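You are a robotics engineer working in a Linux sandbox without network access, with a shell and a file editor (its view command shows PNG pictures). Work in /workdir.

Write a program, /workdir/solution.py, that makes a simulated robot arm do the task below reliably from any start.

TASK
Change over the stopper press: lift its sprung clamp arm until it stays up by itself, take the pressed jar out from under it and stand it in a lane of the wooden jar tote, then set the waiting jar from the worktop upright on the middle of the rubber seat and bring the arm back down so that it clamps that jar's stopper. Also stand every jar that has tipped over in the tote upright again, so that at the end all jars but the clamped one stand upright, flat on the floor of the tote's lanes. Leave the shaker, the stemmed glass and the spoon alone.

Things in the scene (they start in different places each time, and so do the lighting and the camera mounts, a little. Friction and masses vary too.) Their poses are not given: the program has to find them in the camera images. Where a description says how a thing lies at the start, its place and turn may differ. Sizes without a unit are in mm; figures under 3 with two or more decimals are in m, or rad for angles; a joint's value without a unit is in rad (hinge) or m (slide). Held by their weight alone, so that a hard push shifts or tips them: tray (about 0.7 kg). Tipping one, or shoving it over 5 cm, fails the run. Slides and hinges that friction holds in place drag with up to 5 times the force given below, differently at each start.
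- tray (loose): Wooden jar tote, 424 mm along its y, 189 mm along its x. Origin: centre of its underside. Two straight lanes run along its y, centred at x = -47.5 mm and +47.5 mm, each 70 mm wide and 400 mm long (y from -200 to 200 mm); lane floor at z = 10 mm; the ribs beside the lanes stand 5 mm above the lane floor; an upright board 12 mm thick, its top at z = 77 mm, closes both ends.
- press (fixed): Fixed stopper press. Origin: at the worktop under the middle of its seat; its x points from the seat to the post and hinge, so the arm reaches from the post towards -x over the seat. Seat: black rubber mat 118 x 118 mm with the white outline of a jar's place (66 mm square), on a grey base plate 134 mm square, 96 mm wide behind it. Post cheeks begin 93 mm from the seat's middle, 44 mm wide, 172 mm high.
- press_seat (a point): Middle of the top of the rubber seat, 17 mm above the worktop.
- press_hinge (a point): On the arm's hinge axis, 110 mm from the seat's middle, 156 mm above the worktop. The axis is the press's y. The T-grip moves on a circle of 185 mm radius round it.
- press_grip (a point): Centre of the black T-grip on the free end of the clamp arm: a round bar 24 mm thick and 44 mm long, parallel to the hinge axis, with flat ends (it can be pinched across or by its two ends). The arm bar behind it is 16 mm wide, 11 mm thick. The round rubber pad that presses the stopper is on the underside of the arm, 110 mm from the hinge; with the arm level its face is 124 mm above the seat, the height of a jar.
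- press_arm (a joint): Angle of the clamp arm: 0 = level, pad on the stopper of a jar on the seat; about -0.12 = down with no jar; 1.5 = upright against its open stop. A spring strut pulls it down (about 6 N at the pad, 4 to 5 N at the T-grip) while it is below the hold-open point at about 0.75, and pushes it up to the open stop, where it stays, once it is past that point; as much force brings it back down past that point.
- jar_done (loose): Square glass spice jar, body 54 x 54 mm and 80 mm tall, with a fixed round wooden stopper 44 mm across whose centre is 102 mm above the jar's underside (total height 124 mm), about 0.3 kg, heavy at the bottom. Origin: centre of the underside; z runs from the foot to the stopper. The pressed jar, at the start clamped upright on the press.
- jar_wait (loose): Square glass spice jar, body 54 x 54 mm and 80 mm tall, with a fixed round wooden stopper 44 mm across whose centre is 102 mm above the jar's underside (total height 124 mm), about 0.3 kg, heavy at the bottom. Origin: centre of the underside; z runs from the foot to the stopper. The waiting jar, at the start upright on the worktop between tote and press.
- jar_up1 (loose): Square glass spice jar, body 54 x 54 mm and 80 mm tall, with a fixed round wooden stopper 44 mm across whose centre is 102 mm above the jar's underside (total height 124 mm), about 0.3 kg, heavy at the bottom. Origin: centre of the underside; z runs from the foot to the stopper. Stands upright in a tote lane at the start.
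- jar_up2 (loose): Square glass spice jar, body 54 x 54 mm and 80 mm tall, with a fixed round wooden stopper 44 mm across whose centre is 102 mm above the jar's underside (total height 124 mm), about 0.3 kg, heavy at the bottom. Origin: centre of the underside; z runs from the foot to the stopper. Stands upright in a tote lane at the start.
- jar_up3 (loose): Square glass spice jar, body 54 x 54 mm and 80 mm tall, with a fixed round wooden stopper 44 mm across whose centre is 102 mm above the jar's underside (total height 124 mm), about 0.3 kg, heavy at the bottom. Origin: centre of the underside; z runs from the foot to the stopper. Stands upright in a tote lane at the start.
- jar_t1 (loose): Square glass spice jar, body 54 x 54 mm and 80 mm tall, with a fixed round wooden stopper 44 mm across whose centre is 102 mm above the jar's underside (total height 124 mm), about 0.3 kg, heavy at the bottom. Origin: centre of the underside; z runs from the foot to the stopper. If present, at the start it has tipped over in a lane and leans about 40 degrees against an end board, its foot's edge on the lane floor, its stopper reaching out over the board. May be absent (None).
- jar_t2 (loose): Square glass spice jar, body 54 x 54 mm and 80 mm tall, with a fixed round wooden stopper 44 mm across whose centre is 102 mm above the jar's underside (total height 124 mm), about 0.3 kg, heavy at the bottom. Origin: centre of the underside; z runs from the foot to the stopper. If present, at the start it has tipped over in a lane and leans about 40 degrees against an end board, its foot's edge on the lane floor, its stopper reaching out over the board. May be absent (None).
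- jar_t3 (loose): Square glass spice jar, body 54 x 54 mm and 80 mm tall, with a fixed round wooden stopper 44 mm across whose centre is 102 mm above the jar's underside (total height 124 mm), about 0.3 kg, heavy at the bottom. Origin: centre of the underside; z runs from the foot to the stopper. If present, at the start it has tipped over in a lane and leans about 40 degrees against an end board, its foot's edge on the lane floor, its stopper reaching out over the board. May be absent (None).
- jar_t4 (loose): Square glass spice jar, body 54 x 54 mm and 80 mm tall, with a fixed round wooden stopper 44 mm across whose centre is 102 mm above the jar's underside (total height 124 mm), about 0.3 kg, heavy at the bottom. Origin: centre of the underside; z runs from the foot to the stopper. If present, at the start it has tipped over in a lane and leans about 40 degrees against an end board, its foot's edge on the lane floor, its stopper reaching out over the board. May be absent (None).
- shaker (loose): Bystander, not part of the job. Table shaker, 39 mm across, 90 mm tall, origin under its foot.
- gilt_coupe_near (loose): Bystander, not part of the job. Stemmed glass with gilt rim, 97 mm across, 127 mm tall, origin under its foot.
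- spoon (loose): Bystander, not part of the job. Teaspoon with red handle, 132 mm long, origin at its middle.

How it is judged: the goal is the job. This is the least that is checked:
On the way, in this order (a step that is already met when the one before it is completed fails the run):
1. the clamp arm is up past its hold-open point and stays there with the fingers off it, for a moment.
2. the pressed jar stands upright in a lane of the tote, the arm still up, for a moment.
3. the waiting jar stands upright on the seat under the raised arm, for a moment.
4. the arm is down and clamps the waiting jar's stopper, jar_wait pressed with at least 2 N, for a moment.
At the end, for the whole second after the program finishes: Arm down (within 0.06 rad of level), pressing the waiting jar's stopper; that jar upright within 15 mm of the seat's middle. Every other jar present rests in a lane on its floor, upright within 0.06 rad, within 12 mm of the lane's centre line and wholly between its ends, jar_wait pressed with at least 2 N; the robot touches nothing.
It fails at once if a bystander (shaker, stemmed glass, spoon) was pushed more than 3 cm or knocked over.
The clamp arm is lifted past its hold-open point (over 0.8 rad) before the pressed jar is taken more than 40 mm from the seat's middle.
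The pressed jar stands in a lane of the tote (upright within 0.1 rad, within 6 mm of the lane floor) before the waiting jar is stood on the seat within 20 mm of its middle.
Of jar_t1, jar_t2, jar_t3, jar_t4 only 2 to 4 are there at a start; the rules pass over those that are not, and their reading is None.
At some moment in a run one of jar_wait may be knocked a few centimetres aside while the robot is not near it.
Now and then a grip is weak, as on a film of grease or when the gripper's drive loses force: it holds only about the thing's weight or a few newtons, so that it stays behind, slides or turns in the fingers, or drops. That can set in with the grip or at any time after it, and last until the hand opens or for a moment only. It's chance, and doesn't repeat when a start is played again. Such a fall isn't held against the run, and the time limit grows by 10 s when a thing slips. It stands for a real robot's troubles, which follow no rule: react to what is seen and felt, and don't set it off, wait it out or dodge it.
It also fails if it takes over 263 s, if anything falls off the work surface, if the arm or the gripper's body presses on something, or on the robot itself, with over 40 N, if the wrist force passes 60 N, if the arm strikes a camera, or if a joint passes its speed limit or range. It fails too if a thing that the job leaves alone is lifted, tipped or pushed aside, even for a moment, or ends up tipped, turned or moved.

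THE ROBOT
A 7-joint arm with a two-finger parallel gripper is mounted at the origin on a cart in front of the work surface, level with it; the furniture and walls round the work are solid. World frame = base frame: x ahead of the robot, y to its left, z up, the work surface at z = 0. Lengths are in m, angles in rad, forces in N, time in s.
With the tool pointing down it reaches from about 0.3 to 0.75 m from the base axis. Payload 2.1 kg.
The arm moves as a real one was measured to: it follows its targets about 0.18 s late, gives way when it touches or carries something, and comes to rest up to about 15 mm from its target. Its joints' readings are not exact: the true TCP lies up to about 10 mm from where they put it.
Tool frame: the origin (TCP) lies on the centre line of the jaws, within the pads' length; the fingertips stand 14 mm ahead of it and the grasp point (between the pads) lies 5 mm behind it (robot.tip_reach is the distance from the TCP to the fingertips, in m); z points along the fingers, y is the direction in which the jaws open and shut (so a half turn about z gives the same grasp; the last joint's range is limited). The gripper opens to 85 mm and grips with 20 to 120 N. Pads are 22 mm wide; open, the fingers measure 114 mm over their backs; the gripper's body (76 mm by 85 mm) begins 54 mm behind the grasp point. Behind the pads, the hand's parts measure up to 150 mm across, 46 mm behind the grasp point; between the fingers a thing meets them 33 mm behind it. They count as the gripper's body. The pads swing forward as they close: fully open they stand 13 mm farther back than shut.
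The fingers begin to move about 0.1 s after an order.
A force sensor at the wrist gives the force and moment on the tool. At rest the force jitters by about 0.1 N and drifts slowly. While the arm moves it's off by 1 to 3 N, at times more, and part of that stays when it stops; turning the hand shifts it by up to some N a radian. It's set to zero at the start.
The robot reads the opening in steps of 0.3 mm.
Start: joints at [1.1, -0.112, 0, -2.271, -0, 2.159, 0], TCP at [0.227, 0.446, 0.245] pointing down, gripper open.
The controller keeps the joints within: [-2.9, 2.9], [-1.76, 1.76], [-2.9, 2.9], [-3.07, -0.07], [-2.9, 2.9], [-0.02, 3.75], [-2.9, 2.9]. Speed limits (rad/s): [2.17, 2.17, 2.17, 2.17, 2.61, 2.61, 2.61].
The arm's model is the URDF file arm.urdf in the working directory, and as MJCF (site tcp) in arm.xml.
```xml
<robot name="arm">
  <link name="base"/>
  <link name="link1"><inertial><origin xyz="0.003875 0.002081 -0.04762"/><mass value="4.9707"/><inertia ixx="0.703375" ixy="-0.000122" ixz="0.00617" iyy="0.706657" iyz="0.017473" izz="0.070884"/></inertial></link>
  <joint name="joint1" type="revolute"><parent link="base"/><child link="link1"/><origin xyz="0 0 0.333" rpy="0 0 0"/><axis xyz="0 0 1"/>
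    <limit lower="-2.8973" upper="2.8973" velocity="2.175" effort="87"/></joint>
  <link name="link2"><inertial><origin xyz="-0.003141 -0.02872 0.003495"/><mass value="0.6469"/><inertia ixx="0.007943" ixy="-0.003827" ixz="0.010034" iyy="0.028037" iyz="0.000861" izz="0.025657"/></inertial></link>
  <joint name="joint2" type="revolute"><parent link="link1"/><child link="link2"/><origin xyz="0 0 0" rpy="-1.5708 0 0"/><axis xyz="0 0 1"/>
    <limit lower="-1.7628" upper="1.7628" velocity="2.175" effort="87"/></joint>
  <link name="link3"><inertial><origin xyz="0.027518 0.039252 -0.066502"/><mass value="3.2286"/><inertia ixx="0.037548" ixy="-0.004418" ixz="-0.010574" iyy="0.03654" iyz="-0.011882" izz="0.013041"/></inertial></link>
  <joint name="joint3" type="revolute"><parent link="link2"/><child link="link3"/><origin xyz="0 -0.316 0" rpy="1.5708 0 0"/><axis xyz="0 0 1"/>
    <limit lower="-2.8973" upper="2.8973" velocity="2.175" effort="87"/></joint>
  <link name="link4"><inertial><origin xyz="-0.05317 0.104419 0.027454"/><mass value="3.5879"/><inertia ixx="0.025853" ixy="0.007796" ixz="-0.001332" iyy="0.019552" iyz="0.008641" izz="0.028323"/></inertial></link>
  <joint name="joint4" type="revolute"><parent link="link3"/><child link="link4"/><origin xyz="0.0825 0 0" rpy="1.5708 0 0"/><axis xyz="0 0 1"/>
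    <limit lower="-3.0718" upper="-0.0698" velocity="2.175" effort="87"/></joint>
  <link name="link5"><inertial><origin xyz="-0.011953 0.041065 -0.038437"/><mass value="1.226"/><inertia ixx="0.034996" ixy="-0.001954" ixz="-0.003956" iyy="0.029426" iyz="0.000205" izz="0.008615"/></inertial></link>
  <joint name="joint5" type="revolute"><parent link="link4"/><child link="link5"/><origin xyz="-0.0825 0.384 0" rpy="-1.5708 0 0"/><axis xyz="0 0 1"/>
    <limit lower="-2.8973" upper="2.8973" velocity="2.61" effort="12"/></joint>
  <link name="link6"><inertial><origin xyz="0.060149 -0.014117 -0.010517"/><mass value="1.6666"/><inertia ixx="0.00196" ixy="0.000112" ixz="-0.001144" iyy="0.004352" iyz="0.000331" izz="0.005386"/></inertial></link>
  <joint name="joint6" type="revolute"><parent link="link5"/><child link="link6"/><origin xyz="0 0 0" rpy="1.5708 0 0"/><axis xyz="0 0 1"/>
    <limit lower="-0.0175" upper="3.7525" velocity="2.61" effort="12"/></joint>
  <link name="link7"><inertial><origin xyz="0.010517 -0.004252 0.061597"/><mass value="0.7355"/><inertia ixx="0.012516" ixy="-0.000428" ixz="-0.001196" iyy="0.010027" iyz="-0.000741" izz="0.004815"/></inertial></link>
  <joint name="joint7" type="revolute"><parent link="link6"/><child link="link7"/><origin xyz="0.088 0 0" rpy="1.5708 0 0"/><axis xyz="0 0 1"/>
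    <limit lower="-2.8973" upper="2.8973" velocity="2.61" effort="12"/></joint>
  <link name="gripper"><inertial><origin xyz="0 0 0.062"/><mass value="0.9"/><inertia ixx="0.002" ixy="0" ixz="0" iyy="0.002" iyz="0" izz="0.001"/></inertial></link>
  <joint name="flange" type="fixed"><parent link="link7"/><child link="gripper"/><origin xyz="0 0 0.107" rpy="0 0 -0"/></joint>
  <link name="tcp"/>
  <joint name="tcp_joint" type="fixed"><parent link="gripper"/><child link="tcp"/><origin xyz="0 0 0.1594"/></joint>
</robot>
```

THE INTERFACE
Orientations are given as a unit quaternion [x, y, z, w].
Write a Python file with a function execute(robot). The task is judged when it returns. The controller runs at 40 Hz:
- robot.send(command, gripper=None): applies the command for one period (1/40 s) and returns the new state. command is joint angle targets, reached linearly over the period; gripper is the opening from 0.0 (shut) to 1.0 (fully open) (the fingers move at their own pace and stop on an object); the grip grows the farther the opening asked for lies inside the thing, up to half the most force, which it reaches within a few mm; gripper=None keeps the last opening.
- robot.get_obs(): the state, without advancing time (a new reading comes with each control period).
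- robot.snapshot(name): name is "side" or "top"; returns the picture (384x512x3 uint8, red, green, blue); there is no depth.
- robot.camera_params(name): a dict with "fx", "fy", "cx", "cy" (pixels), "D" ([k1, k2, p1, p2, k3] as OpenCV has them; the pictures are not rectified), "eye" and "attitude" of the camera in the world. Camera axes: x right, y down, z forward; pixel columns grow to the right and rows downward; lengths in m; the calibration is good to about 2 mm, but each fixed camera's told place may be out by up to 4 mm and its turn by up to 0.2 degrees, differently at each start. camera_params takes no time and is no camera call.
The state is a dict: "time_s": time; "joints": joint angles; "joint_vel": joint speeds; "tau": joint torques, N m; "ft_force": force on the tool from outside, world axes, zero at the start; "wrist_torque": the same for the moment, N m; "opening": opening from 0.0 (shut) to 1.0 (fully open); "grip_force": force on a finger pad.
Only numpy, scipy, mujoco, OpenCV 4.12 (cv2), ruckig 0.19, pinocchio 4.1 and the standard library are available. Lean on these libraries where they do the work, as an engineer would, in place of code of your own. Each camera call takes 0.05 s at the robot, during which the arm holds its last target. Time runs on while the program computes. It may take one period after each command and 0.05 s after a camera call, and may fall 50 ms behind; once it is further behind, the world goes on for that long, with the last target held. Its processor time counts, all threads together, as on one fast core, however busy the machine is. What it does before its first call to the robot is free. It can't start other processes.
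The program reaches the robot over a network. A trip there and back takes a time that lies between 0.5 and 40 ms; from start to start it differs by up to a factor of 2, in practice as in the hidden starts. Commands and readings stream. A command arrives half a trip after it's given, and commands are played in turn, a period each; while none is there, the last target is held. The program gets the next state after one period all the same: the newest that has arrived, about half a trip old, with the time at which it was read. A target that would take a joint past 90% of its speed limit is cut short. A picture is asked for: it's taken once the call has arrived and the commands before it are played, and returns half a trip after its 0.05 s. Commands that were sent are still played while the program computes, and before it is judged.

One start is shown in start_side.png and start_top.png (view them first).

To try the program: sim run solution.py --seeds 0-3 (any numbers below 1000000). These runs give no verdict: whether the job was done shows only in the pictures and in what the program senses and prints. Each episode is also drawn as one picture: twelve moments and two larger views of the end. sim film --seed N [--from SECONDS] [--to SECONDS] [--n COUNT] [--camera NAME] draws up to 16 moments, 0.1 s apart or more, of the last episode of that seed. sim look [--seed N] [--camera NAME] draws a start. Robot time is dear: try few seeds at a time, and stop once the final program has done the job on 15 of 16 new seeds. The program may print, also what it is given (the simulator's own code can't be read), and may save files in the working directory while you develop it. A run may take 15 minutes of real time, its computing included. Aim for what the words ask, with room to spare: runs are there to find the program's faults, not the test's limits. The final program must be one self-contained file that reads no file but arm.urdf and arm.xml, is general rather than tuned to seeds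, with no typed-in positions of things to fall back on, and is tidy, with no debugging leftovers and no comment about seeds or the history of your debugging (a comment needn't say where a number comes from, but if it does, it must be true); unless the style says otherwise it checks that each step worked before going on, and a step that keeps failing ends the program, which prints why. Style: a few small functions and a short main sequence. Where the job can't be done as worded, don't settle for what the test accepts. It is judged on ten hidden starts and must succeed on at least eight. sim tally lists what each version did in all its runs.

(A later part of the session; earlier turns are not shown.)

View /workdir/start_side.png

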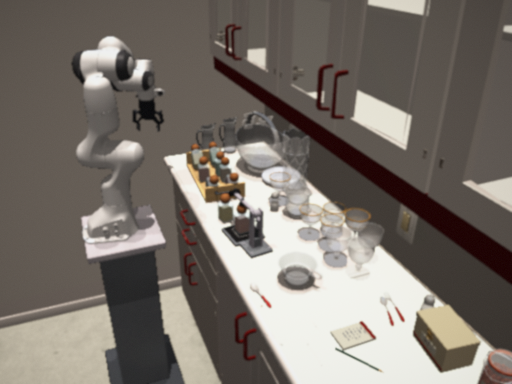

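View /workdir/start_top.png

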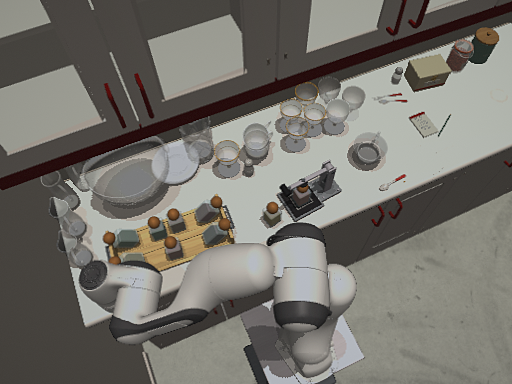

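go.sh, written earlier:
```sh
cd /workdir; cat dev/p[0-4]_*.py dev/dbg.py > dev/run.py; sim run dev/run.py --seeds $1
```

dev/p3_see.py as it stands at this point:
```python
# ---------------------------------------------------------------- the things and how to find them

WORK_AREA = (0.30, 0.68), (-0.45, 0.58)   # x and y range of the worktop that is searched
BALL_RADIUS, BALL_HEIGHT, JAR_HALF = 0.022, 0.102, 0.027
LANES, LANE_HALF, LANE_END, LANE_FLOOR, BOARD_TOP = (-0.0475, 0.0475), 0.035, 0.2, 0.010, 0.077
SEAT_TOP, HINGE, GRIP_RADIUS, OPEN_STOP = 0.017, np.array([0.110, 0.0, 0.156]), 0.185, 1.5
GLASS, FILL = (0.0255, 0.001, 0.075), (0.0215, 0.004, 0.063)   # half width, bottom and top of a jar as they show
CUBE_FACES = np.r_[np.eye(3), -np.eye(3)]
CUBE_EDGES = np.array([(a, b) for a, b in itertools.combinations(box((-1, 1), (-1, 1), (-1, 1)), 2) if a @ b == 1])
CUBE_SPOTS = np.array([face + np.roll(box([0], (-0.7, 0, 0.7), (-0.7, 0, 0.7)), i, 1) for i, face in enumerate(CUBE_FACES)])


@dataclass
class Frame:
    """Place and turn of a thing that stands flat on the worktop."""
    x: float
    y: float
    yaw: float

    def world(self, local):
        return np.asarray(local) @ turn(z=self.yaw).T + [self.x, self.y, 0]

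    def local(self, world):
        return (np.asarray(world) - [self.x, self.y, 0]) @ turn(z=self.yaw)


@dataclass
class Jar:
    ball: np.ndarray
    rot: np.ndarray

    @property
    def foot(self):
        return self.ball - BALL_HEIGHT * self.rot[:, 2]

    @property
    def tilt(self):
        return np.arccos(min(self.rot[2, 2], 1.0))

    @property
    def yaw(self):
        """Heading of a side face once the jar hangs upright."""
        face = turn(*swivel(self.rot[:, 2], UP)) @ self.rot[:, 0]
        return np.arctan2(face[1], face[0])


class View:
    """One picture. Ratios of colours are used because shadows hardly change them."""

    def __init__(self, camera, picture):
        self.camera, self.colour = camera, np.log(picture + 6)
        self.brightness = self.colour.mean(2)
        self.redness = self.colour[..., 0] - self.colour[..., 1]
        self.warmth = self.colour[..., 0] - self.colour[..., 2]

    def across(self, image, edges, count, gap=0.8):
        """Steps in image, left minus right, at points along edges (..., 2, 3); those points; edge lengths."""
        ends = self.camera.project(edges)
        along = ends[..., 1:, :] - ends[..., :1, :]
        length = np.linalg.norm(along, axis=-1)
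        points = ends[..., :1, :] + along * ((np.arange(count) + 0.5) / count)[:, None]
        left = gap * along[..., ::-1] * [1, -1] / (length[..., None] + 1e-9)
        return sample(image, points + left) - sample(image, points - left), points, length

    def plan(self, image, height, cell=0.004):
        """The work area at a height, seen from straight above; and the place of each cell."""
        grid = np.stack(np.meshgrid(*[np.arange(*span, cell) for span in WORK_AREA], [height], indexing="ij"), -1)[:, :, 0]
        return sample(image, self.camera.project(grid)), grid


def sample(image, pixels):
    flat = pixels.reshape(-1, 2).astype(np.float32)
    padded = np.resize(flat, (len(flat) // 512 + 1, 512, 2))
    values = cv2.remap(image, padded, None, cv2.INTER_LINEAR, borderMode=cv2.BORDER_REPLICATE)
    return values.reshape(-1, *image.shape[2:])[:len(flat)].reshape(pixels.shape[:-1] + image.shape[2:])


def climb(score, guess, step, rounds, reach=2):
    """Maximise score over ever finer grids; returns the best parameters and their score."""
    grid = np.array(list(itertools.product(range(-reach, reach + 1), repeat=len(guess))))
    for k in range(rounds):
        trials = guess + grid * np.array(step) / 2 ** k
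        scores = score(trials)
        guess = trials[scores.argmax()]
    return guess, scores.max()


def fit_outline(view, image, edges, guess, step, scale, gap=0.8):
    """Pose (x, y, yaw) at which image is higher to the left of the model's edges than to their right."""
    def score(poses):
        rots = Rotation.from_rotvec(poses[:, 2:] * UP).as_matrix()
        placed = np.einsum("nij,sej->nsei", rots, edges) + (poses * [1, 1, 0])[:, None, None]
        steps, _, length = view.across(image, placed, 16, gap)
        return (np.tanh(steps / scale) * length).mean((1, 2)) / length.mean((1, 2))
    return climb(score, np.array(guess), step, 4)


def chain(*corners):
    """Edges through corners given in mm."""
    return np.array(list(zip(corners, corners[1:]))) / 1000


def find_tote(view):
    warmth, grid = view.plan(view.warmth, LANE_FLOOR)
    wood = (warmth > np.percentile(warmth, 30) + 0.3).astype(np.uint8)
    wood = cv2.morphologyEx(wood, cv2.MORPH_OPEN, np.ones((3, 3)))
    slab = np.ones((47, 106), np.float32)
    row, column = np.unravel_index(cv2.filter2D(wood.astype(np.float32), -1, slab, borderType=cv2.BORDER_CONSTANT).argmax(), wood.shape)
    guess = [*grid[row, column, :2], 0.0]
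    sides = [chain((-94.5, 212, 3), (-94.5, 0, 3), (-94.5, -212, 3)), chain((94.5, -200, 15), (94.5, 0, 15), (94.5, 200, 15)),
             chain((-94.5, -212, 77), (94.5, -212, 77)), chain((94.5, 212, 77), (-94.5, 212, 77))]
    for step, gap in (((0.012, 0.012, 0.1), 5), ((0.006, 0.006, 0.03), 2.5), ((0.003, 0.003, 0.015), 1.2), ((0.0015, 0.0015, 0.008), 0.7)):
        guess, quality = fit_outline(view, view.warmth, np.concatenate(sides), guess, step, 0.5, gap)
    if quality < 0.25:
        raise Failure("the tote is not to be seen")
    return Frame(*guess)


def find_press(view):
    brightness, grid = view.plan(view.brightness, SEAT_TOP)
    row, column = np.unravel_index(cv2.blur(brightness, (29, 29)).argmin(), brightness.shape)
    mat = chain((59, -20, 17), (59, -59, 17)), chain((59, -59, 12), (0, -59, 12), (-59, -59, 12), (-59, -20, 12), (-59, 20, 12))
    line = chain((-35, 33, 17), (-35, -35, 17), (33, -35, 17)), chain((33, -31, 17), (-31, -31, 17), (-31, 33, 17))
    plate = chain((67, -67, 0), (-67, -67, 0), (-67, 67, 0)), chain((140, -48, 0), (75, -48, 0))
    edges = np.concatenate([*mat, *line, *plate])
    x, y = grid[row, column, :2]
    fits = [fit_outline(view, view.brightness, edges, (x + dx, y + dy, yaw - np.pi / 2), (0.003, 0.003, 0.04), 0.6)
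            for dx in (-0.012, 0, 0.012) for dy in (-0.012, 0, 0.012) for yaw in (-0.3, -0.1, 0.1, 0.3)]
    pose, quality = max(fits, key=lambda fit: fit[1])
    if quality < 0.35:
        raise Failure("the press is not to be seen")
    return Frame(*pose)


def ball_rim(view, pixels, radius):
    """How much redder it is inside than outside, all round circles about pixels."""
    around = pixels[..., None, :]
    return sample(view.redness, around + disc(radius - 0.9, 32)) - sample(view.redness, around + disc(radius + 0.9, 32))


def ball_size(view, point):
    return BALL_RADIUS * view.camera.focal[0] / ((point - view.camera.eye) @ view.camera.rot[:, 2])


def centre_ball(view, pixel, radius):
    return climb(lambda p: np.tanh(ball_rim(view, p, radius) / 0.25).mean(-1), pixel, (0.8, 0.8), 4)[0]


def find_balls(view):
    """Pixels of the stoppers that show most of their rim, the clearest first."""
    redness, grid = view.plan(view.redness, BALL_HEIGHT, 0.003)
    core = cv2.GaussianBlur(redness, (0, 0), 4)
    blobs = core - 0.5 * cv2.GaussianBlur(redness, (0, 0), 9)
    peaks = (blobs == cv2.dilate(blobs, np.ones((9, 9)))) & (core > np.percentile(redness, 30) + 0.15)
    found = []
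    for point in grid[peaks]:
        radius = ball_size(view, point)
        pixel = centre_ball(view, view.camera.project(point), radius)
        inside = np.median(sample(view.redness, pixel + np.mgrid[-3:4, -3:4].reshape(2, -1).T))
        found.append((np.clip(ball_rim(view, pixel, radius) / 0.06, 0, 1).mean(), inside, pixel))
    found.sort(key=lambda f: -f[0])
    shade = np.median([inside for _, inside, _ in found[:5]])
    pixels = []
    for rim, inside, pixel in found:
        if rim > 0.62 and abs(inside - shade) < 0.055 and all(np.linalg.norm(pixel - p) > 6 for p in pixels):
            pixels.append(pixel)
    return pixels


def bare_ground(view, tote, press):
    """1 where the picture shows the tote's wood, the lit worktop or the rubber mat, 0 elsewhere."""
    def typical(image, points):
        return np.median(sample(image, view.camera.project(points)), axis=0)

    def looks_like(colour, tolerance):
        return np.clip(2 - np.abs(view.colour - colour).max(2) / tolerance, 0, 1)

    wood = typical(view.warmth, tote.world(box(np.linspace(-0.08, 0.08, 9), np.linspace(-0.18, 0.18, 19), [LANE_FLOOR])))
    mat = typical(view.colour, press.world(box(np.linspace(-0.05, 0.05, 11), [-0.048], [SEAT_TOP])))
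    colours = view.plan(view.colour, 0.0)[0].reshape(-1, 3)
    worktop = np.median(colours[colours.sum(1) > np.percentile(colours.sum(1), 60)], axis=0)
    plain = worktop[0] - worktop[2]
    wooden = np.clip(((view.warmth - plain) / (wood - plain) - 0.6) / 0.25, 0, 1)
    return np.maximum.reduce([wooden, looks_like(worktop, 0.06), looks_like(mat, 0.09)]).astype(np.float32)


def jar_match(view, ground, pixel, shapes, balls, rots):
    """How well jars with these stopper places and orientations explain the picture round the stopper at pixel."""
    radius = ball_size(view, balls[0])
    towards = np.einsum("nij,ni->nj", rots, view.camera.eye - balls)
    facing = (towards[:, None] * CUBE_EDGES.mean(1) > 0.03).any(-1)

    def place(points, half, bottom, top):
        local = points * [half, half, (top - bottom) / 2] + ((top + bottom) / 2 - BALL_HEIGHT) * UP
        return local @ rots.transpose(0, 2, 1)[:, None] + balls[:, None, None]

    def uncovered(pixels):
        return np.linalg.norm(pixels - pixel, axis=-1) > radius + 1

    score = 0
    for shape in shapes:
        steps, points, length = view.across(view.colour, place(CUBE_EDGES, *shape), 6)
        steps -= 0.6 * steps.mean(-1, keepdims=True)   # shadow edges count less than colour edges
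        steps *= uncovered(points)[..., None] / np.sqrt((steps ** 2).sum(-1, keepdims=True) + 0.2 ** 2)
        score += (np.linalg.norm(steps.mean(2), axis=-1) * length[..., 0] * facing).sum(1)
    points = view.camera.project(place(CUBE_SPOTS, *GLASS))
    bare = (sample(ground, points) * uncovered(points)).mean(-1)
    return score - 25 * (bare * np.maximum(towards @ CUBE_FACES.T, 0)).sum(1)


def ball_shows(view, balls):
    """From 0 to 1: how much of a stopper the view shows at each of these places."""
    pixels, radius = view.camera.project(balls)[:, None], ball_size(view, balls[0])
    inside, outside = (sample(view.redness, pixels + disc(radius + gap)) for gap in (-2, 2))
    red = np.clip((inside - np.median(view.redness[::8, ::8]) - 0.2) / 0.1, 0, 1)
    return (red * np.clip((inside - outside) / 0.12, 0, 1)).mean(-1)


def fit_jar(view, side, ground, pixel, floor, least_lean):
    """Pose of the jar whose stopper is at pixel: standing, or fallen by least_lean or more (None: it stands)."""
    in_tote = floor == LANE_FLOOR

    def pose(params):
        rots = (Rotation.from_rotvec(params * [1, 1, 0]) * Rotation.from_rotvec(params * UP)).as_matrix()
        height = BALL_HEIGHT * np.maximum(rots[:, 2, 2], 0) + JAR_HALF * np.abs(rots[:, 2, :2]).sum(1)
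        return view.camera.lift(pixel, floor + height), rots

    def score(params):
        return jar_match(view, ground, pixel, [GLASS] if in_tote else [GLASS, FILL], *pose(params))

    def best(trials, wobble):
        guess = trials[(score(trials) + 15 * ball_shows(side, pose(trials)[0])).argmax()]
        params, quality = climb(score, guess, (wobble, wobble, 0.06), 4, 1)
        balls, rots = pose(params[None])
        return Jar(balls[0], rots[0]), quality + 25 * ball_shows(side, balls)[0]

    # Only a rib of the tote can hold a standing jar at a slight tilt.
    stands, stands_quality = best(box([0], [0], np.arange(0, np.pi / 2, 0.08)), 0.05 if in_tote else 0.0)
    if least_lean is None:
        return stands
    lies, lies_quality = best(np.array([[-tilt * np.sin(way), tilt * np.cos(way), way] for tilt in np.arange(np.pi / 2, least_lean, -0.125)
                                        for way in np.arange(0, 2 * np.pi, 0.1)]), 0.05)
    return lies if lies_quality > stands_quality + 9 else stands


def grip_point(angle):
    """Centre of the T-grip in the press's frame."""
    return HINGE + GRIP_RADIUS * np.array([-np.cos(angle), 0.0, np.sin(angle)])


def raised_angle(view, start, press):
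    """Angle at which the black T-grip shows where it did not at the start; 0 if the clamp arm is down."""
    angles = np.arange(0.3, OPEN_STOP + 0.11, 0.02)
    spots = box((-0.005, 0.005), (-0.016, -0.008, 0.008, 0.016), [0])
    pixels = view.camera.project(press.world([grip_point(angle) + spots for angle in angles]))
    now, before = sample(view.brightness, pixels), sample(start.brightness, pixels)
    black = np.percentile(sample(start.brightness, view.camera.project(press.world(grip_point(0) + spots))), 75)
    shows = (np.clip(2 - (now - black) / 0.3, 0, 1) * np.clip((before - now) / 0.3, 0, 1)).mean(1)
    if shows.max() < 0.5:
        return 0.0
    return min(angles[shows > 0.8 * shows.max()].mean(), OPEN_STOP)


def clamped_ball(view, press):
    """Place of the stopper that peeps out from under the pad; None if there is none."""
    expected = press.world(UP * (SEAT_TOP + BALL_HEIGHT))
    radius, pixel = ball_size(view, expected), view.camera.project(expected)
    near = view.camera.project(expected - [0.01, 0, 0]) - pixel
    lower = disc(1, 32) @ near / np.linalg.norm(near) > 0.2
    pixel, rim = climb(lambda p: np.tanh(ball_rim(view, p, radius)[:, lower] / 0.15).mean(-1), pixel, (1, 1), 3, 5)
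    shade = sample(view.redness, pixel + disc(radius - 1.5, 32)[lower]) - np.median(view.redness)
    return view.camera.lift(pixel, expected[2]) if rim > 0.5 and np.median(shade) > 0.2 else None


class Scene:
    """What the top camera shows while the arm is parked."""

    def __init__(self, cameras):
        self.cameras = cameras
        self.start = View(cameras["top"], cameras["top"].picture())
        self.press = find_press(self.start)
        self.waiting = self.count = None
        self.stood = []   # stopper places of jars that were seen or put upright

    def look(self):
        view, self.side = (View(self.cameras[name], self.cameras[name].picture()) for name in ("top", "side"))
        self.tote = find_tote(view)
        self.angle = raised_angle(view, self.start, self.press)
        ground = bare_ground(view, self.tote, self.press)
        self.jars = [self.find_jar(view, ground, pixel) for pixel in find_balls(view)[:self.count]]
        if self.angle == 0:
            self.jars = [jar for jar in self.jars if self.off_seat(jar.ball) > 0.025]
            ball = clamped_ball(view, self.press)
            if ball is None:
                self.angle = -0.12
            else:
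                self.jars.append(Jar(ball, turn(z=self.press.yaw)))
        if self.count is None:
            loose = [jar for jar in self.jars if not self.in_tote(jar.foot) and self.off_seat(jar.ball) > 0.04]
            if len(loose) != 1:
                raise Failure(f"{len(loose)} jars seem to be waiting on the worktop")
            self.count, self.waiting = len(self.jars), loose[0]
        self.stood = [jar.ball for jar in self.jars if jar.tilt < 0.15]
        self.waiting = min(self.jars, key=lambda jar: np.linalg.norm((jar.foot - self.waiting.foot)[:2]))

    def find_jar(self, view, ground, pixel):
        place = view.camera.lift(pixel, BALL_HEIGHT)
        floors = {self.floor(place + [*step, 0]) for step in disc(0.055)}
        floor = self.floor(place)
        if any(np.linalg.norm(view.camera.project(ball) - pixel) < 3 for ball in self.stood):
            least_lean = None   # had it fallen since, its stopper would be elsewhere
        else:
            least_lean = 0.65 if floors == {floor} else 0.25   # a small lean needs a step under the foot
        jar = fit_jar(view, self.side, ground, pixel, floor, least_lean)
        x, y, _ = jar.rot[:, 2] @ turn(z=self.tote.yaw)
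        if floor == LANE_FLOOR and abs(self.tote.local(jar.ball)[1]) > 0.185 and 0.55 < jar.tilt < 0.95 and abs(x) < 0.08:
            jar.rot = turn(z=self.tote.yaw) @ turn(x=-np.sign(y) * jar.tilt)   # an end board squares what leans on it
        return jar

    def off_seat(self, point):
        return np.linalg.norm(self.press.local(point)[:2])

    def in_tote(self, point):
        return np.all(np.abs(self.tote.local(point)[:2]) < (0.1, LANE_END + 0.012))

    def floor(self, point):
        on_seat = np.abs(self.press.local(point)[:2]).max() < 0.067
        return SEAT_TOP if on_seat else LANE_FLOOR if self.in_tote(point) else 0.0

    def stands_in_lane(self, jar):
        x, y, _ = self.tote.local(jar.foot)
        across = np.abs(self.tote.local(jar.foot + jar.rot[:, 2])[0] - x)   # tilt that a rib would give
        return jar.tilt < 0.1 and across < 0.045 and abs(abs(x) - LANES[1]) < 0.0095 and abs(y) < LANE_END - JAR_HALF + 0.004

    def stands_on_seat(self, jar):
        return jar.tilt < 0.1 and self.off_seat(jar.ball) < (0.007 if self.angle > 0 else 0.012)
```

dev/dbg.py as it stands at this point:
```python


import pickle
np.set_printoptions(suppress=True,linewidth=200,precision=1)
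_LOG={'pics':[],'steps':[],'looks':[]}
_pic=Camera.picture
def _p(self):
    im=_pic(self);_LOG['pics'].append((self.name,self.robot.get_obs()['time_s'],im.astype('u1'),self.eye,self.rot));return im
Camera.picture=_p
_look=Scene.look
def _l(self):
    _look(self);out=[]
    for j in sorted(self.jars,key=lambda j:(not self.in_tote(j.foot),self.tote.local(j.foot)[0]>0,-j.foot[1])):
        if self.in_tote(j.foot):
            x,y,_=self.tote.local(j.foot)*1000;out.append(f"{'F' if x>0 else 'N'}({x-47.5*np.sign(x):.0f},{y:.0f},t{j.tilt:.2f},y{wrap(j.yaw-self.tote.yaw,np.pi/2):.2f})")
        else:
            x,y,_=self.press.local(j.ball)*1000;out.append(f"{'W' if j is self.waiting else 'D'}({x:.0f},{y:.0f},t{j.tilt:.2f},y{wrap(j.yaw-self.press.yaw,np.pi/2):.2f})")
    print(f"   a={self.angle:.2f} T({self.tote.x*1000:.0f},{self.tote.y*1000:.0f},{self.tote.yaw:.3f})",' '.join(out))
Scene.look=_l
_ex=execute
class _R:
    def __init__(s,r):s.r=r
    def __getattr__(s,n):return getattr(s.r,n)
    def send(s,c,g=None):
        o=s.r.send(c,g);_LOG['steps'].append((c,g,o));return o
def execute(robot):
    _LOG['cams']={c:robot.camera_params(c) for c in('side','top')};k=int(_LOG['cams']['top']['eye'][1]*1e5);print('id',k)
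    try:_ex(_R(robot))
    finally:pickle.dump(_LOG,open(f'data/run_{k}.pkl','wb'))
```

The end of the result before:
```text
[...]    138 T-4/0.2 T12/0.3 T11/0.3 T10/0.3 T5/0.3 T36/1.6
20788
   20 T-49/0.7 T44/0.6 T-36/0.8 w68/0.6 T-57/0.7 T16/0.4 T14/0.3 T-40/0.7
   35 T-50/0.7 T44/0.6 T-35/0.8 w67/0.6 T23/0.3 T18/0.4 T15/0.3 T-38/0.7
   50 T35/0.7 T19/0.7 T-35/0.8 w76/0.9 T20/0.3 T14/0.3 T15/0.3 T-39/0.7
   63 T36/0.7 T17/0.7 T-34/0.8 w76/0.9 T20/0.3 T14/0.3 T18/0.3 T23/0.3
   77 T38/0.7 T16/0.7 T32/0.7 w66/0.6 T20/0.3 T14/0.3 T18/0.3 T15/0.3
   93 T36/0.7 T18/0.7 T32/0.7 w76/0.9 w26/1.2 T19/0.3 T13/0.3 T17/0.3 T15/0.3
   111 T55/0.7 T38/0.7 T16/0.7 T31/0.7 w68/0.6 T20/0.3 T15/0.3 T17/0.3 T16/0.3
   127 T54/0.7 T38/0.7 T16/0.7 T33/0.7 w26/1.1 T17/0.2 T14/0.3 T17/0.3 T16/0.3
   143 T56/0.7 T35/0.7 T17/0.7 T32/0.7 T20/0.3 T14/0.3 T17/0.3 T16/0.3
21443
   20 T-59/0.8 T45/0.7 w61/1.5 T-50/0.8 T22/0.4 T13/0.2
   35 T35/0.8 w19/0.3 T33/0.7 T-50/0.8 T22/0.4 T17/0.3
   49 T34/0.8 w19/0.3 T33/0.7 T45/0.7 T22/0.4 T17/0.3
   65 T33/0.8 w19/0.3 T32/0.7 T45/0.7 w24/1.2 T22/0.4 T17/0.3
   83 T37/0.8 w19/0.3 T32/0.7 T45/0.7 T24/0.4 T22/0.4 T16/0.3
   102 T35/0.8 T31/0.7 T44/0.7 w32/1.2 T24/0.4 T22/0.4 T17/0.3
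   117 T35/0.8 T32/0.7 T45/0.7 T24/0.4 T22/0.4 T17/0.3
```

```bash
cd /workdir; python - <<'E'
s=open('dev/p3_see.py').read()
s=s.replace("        floors = {self.floor(place + [*step, 0]) for step in disc(0.055)}\n        floor = self.floor(place)\n","        floor = self.floor(place)\n        beside_step = any(self.floor(place + [*step, 0]) > floor for step in disc(0.06))\n")
s=s.replace("0.65 if floors == {floor} else 0.25 ","0.25 if beside_step else 0.55 ")
open('dev/p3_see.py','w').write(s)
s=open('dev/dbg.py').read()
s=s.replace('''    print(f"   a={self.angle:.2f} T({self.tote.x*1000:.0f},{self.tote.y*1000:.0f},{self.tote.yaw:.3f})",' '.join(out))''','''    old=getattr(self,'_old',[]);key=[(o[0],*np.array(o[2:-1].replace('t','').replace('y','').split(','),float)) for o in out];self._old=key
    new=[o for o,k in zip(out,key) if not any(k[0]==p[0] and abs(k[1]-p[1])<3 and abs(k[2]-p[2])<3 and abs(k[3]-p[3])<.1 for p in old)]
    print(f"   a={self.angle:.2f} n={len(out)} T({self.tote.x*1000:.0f},{self.tote.y*1000:.0f})",' '.join(new))''')
s=s.replace("    finally:pickle","""    finally:
        G=[(g,o) for c,g,o in _LOG['steps']];W=[round(o['time_s'],1) for i,(g,o) in enumerate(G[30:],30) if g<.4 and G[i-25][0]<.4 and o['grip_force']<50]
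        print('weak',W[:1]+[b for a,b in zip(W,W[1:]) if b-a>1]);pickle""")
open('dev/dbg.py','w').write(s)
E
sed -i 's/--seeds $1/--seeds $1 | grep -v -e drawn -e printed/' dev/go.sh; sh dev/go.sh 14-19
```

```text
seed 14: ran (148.5 s, 2.46 s of it while the program computed)
  peaks (forces smoothed over 0.04 s; joint_speed as a share of its limit): {'wrist_N': 11.13, 'joint_speed': 0.67}
    id 20987
    calibrated on 9 views, misfit 0.13 px
       a=0.00 n=9 T(464,225) N(-5,124,t0.81,y0.00) N(-1,1,t0.01,y-0.10) N(2,-126,t0.79,y0.00) F(-2,125,t0.79,y0.00) F(-0,34,t0.00,y-0.06) F(-2,-33,t0.03,y0.03) F(-3,-129,t0.71,y0.00) W(-147,-56,t0.00,y-0.36) D(1,2,t0.00,y0.00)
     19.7 s: stand up the near right jar in the tote
       plan [[0.428, 0.088, 0.034], [0.422, 0.146, 0.034]] [1.  0.1 0. ] [-0.   0.4 -0.9] [ 0.  -0.4 -0.9] 0.79
       landed [1.4 0.2 2.9] 41.1 2.5
       a=0.00 n=9 T(464,225) N(-0,-76,t0.01,y-0.03) W(-101,-53,t0.00,y-0.38)
     35.8 s: stand up the far right jar in the tote
       plan [[0.519, 0.094, 0.034], [0.52, 0.119, 0.034]] [1.  0.1 0. ] [-0.   0.2 -1. ] [ 0.  -0.5 -0.9] 0.71
       landed [ 0.6 -1.1  4.6] 41.1 2.8
       a=0.00 n=9 T(464,225) F(-1,-112,t0.01,y-0.00)
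     51.7 s: stand up the near left jar in the tote
       plan [[0.402, 0.354, 0.034], [0.408, 0.346, 0.034]] [1.  0.1 0. ] [ 0.  -0.4 -0.9] [-0.   0.4 -0.9] 0.81
       landed [-0.4  0.1  3.4] 41.1 1.2
       a=0.00 n=9 T(464,225) N(1,124,t0.01,y0.02)
     66.8 s: stand up the far left jar in the tote
       plan [[0.499, 0.361, 0.034], [0.503, 0.354, 0.034]] [1.  0.1 0. ] [ 0.  -0.4 -0.9] [-0.   0.4 -0.9] 0.79
       landed [0.2 0.5 5. ] 41.1 1.4
       a=0.00 n=9 T(464,225) F(4,126,t0.02,y0.02)
     82.2 s: lift the clamp arm
       a=1.50 n=9 T(464,225) 
     97.7 s: take the pressed jar to the tote
       plan [[0.498, -0.256, 0.143], [0.428, 0.07, 0.143]] [1. 0. 0.] [ 0.  0. -1.] [ 0. -0. -1.] 0.0
       landed [0.4 0.7 0.2] 41.1 4.0
       a=1.50 n=9 T(464,225) N(-1,-147,t0.01,y-0.18)
    116.0 s: set the waiting jar on the seat
       plan [[0.429, -0.164, 0.036], [0.498, -0.255, 0.036]] [1. 0. 0.] [ 0.  0. -1.] [ 0.  0. -1.] 0.0
       changed [0.01, 0.03, 0.06, 0.1]
       landed [ 1.6 -0.9  1. ] 41.1 4.7
       a=1.50 n=9 T(464,225) W(-1,-2,t0.00,y0.10)
    131.8 s: bring the clamp arm down
       a=0.00 n=9 T(464,225) 
    146.8 s: done, 8 jars stand in the tote and the waiting jar is clamped
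    weak []
seed 15: ran (147.57 s, 2.38 s of it while the program computed)
  peaks (forces smoothed over 0.04 s; joint_speed as a share of its limit): {'wrist_N': 11.62, 'joint_speed': 0.67}
    id 20053
    calibrated on 9 views, misfit 0.14 px
       a=0.00 n=9 T(485,278) N(-1,129,t0.70,y0.00) N(-2,-2,t0.03,y0.03) N(-4,-128,t0.71,y0.00) F(-3,127,t0.73,y0.00) F(1,45,t0.01,y0.08) F(-4,-35,t0.03,y0.03) F(-2,-126,t0.75,y0.00) D(4,5,t0.00,y0.00) W(-261,53,t0.00,y0.58)
     19.5 s: stand up the far right jar in the tote
       plan [[0.518, 0.141, 0.034], [0.522, 0.164, 0.034]] [ 1.  -0.1  0. ] [ 0.   0.4 -0.9] [-0.  -0.3 -0.9] 0.75
       landed [ 0.9 -0.3  2.9] 41.1 2.8
       a=0.00 n=9 T(485,278) F(-3,-112,t0.02,y-0.04) W(-249,-24,t0.00,y0.63)
     35.2 s: stand up the near right jar in the tote
       plan [[0.421, 0.149, 0.034], [0.43, 0.205, 0.034]] [ 1.  -0.1  0. ] [ 0.   0.2 -1. ] [-0.1 -0.5 -0.9] 0.71
       landed [1.3 1.1 2.9] 41.1 2.4
       a=0.00 n=9 T(485,278) N(-1,-77,t0.01,y-0.00)
     50.1 s: stand up the far left jar in the tote
       plan [[0.541, 0.408, 0.034], [0.544, 0.402, 0.034]] [ 1.  -0.1  0.1] [ 0.1 -0.2 -1. ] [ 0.1  0.5 -0.9] 0.73
       landed [0.3 0.3 3.9] 41.1 1.7
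       a=0.00 n=9 T(485,278) F(-2,130,t0.03,y0.11)
     64.2 s: stand up the near left jar in the tote
       plan [[0.449, 0.417, 0.034], [0.449, 0.41, 0.034]] [ 1.  -0.1  0. ] [-0.  -0.2 -1. ] [ 0.   0.5 -0.9] 0.7
       landed [0.2 0.4 1.5] 41.1 0.6
       a=0.00 n=9 T(484,277) N(-1,132,t0.01,y0.06)
     78.5 s: lift the clamp arm
       a=1.50 n=9 T(484,277) 
     94.8 s: take the pressed jar to the tote
       plan [[0.415, -0.333, 0.096], [0.5, -0.101, 0.096], [0.423, 0.13, 0.096]] [1. 0. 0.] [ 0.  0. -1.] [ 0. -0. -1.] 0.0
       landed [0.3 0.3 0.7] 41.1 1.7
       a=1.50 n=9 T(484,277) N(-3,-151,t0.01,y0.05)
    113.8 s: set the waiting jar on the seat
       plan [[0.383, -0.082, 0.036], [0.41, -0.331, 0.036]] [1. 0. 0.] [ 0.  0. -1.] [ 0. -0. -1.] 0.0
       changed [0.01, 0.03, 0.03, 0.06]
       landed [-0.2  0.3  0.5] 41.1 4.9
       a=1.50 n=9 T(484,277) W(-1,1,t0.00,y-0.07)
    129.8 s: bring the clamp arm down
       a=0.00 n=9 T(484,277) 
    145.9 s: done, 8 jars stand in the tote and the waiting jar is clamped
    weak []
seed 16: ran (114.31 s, 1.56 s of it while the program computed)
  peaks (forces smoothed over 0.04 s; joint_speed as a share of its limit): {'wrist_N': 11.26, 'joint_speed': 0.67}
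    id 21098
    calibrated on 9 views, misfit 0.12 px
       a=0.00 n=7 T(469,261) N(0,127,t0.74,y0.00) N(2,-4,t0.01,y0.02) F(1,130,t0.67,y0.00) F(-1,39,t0.00,y0.03) F(2,-42,t0.01,y-0.04) W(-157,76,t0.00,y0.46) D(-4,3,t0.00,y0.00)
     19.5 s: stand up the near left jar in the tote
       plan [[0.426, 0.396, 0.034], [0.425, 0.388, 0.034]] [ 1. -0.  0.] [-0.  -0.4 -0.9] [ 0.   0.3 -0.9] 0.74
       landed [0.4 0.3 2.7] 41.1 1.6
       a=0.00 n=7 T(469,261) N(0,125,t0.01,y0.06)
     34.9 s: stand up the far left jar in the tote
       plan [[0.522, 0.395, 0.034], [0.52, 0.389, 0.034]] [ 1. -0.  0.] [-0.  -0.2 -1. ] [ 0.   0.5 -0.9] 0.67
       landed [-0.  -0.2  4.1] 41.1 1.5
       a=0.00 n=7 T(469,261) F(-0,129,t0.01,y0.13)
     49.4 s: lift the clamp arm
       a=1.49 n=7 T(469,261) 
     64.3 s: take the pressed jar to the tote
       plan [[0.419, -0.238, 0.099], [0.37, -0.064, 0.099], [0.417, 0.11, 0.099]] [1. 0. 0.] [ 0.  0. -1.] [ 0. -0. -1.] 0.0
       landed [0.8 0.5 0.7] 41.1 5.0
       a=1.49 n=7 T(469,261) N(-0,-152,t0.01,y0.05)
     82.1 s: set the waiting jar on the seat
       plan [[0.458, -0.072, 0.036], [0.417, -0.242, 0.036]] [1. 0. 0.] [ 0.  0. -1.] [ 0. -0. -1.] 0.0
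       changed [0.01, 0.02, 0.03, 0.07]
       landed [-0.2 -0.2  0.8] 41.1 5.6
       a=1.49 n=7 T(469,261) W(-0,-1,t0.00,y-0.10)
     97.3 s: bring the clamp arm down
       a=0.00 n=7 T(469,261) 
    112.7 s: done, 6 jars stand in the tote and the waiting jar is clamped
    weak []
seed 17: ran (196.26 s, 2.62 s of it while the program computed)
  peaks (forces smoothed over 0.04 s; joint_speed as a share of its limit): {'wrist_N': 12.64, 'joint_speed': 0.67}
    id 22314
    calibrated on 9 views, misfit 0.12 px
       a=0.00 n=8 T(476,166) N(-2,128,t0.71,y0.00) N(0,1,t0.00,y0.03) N(2,-126,t0.79,y0.00) F(-2,123,t0.83,y0.00) F(3,44,t0.01,y0.06) F(-3,-41,t0.01,y-0.01) W(-133,-23,t0.00,y0.63) D(4,-1,t0.00,y0.00)
     19.5 s: stand up the near right jar in the tote
       plan [[0.426, 0.033, 0.034], [0.426, 0.091, 0.034]] [ 1. -0.  0.] [ 0.   0.4 -0.9] [-0.  -0.4 -0.9] 0.79
       landed [1.  0.4 3.3] 41.6 1.6
       a=0.00 n=8 T(475,166) N(-0,-81,t0.03,y-0.04) W(-105,-58,t0.00,y0.71)
     35.6 s: stand up the far left jar in the tote
       plan [[0.526, 0.296, 0.034], [0.526, 0.286, 0.034]] [ 1. -0.  0.] [-0.  -0.4 -0.9] [ 0.   0.4 -0.9] 0.84
       landed [-0.   0.4  1.9] 41.1 1.6
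       a=0.00 n=8 T(475,165) F(1,121,t0.02,y0.04)
     51.4 s: stand up the near left jar in the tote
       plan [[0.43, 0.301, 0.034], [0.432, 0.295, 0.034]] [ 1. -0.  0.] [-0.  -0.2 -1. ] [ 0.   0.5 -0.9] 0.73
       landed [0.3 0.6 1.8] 41.1 1.2
       a=0.00 n=8 T(475,165) N(2,129,t0.01,y0.06)
     65.4 s: lift the clamp arm
       a=1.50 n=8 T(475,165) 
     81.1 s: take the pressed jar to the tote
       plan [[0.447, -0.261, 0.099], [0.518, 0.012, 0.099]] [1. 0. 0.] [ 0.  0. -1.] [ 0. -0. -1.] 0.0
       landed [2.1 0.5 0.9] 41.1 2.7
       a=1.50 n=8 T(475,165) F(1,-149,t0.01,y-0.05)
     98.3 s: set the waiting jar on the seat
       plan [[0.38, -0.16, 0.036], [0.449, -0.258, 0.036]] [1. 0. 0.] [ 0.  0. -1.] [ 0. -0. -1.] 0.0
       changed [0.01, 0.04, 0.05, 0.06]
       landed [ 1.2 -0.7  0.5] 41.1 5.5
       a=1.50 n=8 T(475,165) W(1,1,t0.00,y0.06)
    113.9 s: bring the clamp arm down
       a=-0.12 n=7 T(475,165) 
    129.4 s: lift the clamp arm
       a=1.50 n=8 T(475,165) D(1,1,t0.00,y0.01)
    145.0 s: take the pressed jar to the tote
       plan [[0.45, -0.259, 0.096], [0.423, 0.013, 0.096]] [1. 0. 0.] [ 0.  0. -1.] [ 0. -0. -1.] 0.0
       landed [ 0.4 -0.4  0.6] 41.1 3.4
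       a=1.50 n=8 T(475,165) N(-1,-154,t0.01,y-0.04)
    162.1 s: set the waiting jar on the seat
       plan [[0.52, 0.014, 0.096], [0.449, -0.258, 0.096]] [ 1.  -0.3  0. ] [ 0. -0. -1.] [ 0.  0. -1.] 0.01
       landed [0.3 0.2 1.6] 41.1 4.8
       a=1.50 n=8 T(475,165) W(0,0,t0.00,y0.06)
    179.0 s: bring the clamp arm down
       a=0.00 n=8 T(475,165) 
    194.5 s: done, 7 jars stand in the tote and the waiting jar is clamped
    weak [31.2]
seed 18: ran (117.19 s, 1.57 s of it while the program computed)
  peaks (forces smoothed over 0.04 s; joint_speed as a share of its limit): {'wrist_N': 11.24, 'joint_speed': 0.67}
    id 20409
    calibrated on 9 views, misfit 0.16 px
       a=0.00 n=7 T(472,253) N(-2,125,t0.75,y0.00) N(1,-1,t0.02,y-0.04) F(-1,123,t0.80,y0.00) F(0,30,t0.04,y-0.00) F(-2,-38,t0.02,y0.14) W(-214,-13,t0.00,y-0.76) D(1,-3,t0.00,y0.00)
     19.6 s: stand up the far left jar in the tote
       plan [[0.529, 0.38, 0.034], [0.53, 0.372, 0.034]] [ 1.  -0.1  0.1] [ 0.1 -0.4 -0.9] [ 0.1  0.4 -0.9] 0.8
       landed [0.3 0.3 2.5] 41.1 1.4
       a=0.00 n=7 T(472,252) F(2,124,t0.03,y0.04) W(-211,50,t0.00,y0.72)
     34.7 s: stand up the near left jar in the tote
       plan [[0.434, 0.388, 0.034], [0.435, 0.38, 0.034]] [ 1.  -0.1  0. ] [-0.  -0.4 -0.9] [ 0.   0.4 -0.9] 0.77
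       landed [0.2 0.5 0. ] 41.1 1.2
       a=0.00 n=7 T(471,252) N(0,125,t0.02,y-0.01)
     49.1 s: lift the clamp arm
       a=1.49 n=7 T(471,252) 
     64.8 s: take the pressed jar to the tote
       plan [[0.471, -0.267, 0.096], [0.37, -0.085, 0.096], [0.506, 0.096, 0.096]] [1. 0. 0.] [ 0.  0. -1.] [ 0. -0. -1.] 0.0
       landed [1.6 0.2 0.7] 41.1 2.8
       a=1.49 n=7 T(471,252) F(-0,-152,t0.01,y0.10)
     83.5 s: set the waiting jar on the seat
       plan [[0.504, -0.051, 0.036], [0.475, -0.266, 0.036]] [ 1.  -0.3  0. ] [ 0. -0. -1.] [ 0.  0. -1.] 0.0
       changed [0.02, 0.04, 0.08, 0.1]
       landed [ 0.  -0.3  1.1] 41.1 4.7
       a=1.49 n=7 T(471,252) W(-2,-1,t0.00,y-0.04)
    100.0 s: bring the clamp arm down
       a=0.00 n=7 T(471,252) 
    115.5 s: done, 6 jars stand in the tote and the waiting jar is clamped
    weak []
seed 19: ran (119.49 s, 1.62 s of it while the program computed)
  peaks (forces smoothed over 0.04 s; joint_speed as a share of its limit): {'wrist_N': 11.38, 'joint_speed': 0.67}
    id 20554
    calibrated on 9 views, misfit 0.16 px
       a=0.00 n=7 T(468,265) N(-1,127,t0.73,y0.00) N(-1,1,t0.01,y0.06) N(-2,-126,t0.76,y0.00) F(2,42,t0.01,y0.07) F(-3,-45,t0.00,y-0.04) W(-286,100,t0.00,y0.06) D(0,4,t0.00,y0.00)
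     19.7 s: stand up the near right jar in the tote
       plan [[0.407, 0.136, 0.034], [0.415, 0.193, 0.034]] [ 1.  -0.1  0. ] [ 0.   0.4 -0.9] [-0.  -0.3 -0.9] 0.76
       landed [1.  1.2 2.3] 41.1 2.0
       a=0.00 n=7 T(468,265) N(-1,-75,t0.02,y-0.04)
     35.4 s: stand up the near left jar in the tote
       plan [[0.432, 0.403, 0.034], [0.432, 0.396, 0.034]] [ 1.  -0.1  0. ] [-0.  -0.2 -1. ] [ 0.   0.5 -0.9] 0.73
       landed [0.1 0.4 0.8] 41.1 2.3
       a=0.00 n=7 T(468,265) N(1,130,t0.01,y0.06)
     49.8 s: lift the clamp arm
       a=1.49 n=7 T(468,265) 
     65.8 s: take the pressed jar to the tote
       plan [[0.474, -0.306, 0.096], [0.448, 0.005, 0.096], [0.502, 0.109, 0.096]] [1. 0. 0.] [ 0.  0. -1.] [ 0. -0. -1.] 0.0
       landed [1.2 0.  0.3] 41.3 2.9
       a=1.49 n=7 T(468,265) F(1,-153,t0.01,y-0.07)
     84.7 s: set the waiting jar on the seat
       plan [[0.545, -0.013, 0.036], [0.448, -0.086, 0.036], [0.471, -0.306, 0.036]] [ 0.5 -0.9  0.1] [ 0.1 -0.  -1. ] [ 0.1 -0.  -1. ] 0.0
       changed [0.02, 0.06, 0.09, 0.13]
       landed [ 1.3 -0.9  0.7] 41.1 2.3
       a=1.49 n=7 T(468,265) W(1,-0,t0.00,y0.08)
    101.8 s: bring the clamp arm down
       a=0.00 n=7 T(468,265) 
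    117.8 s: done, 6 jars stand in the tote and the waiting jar is clamped
    weak []
6 run
```

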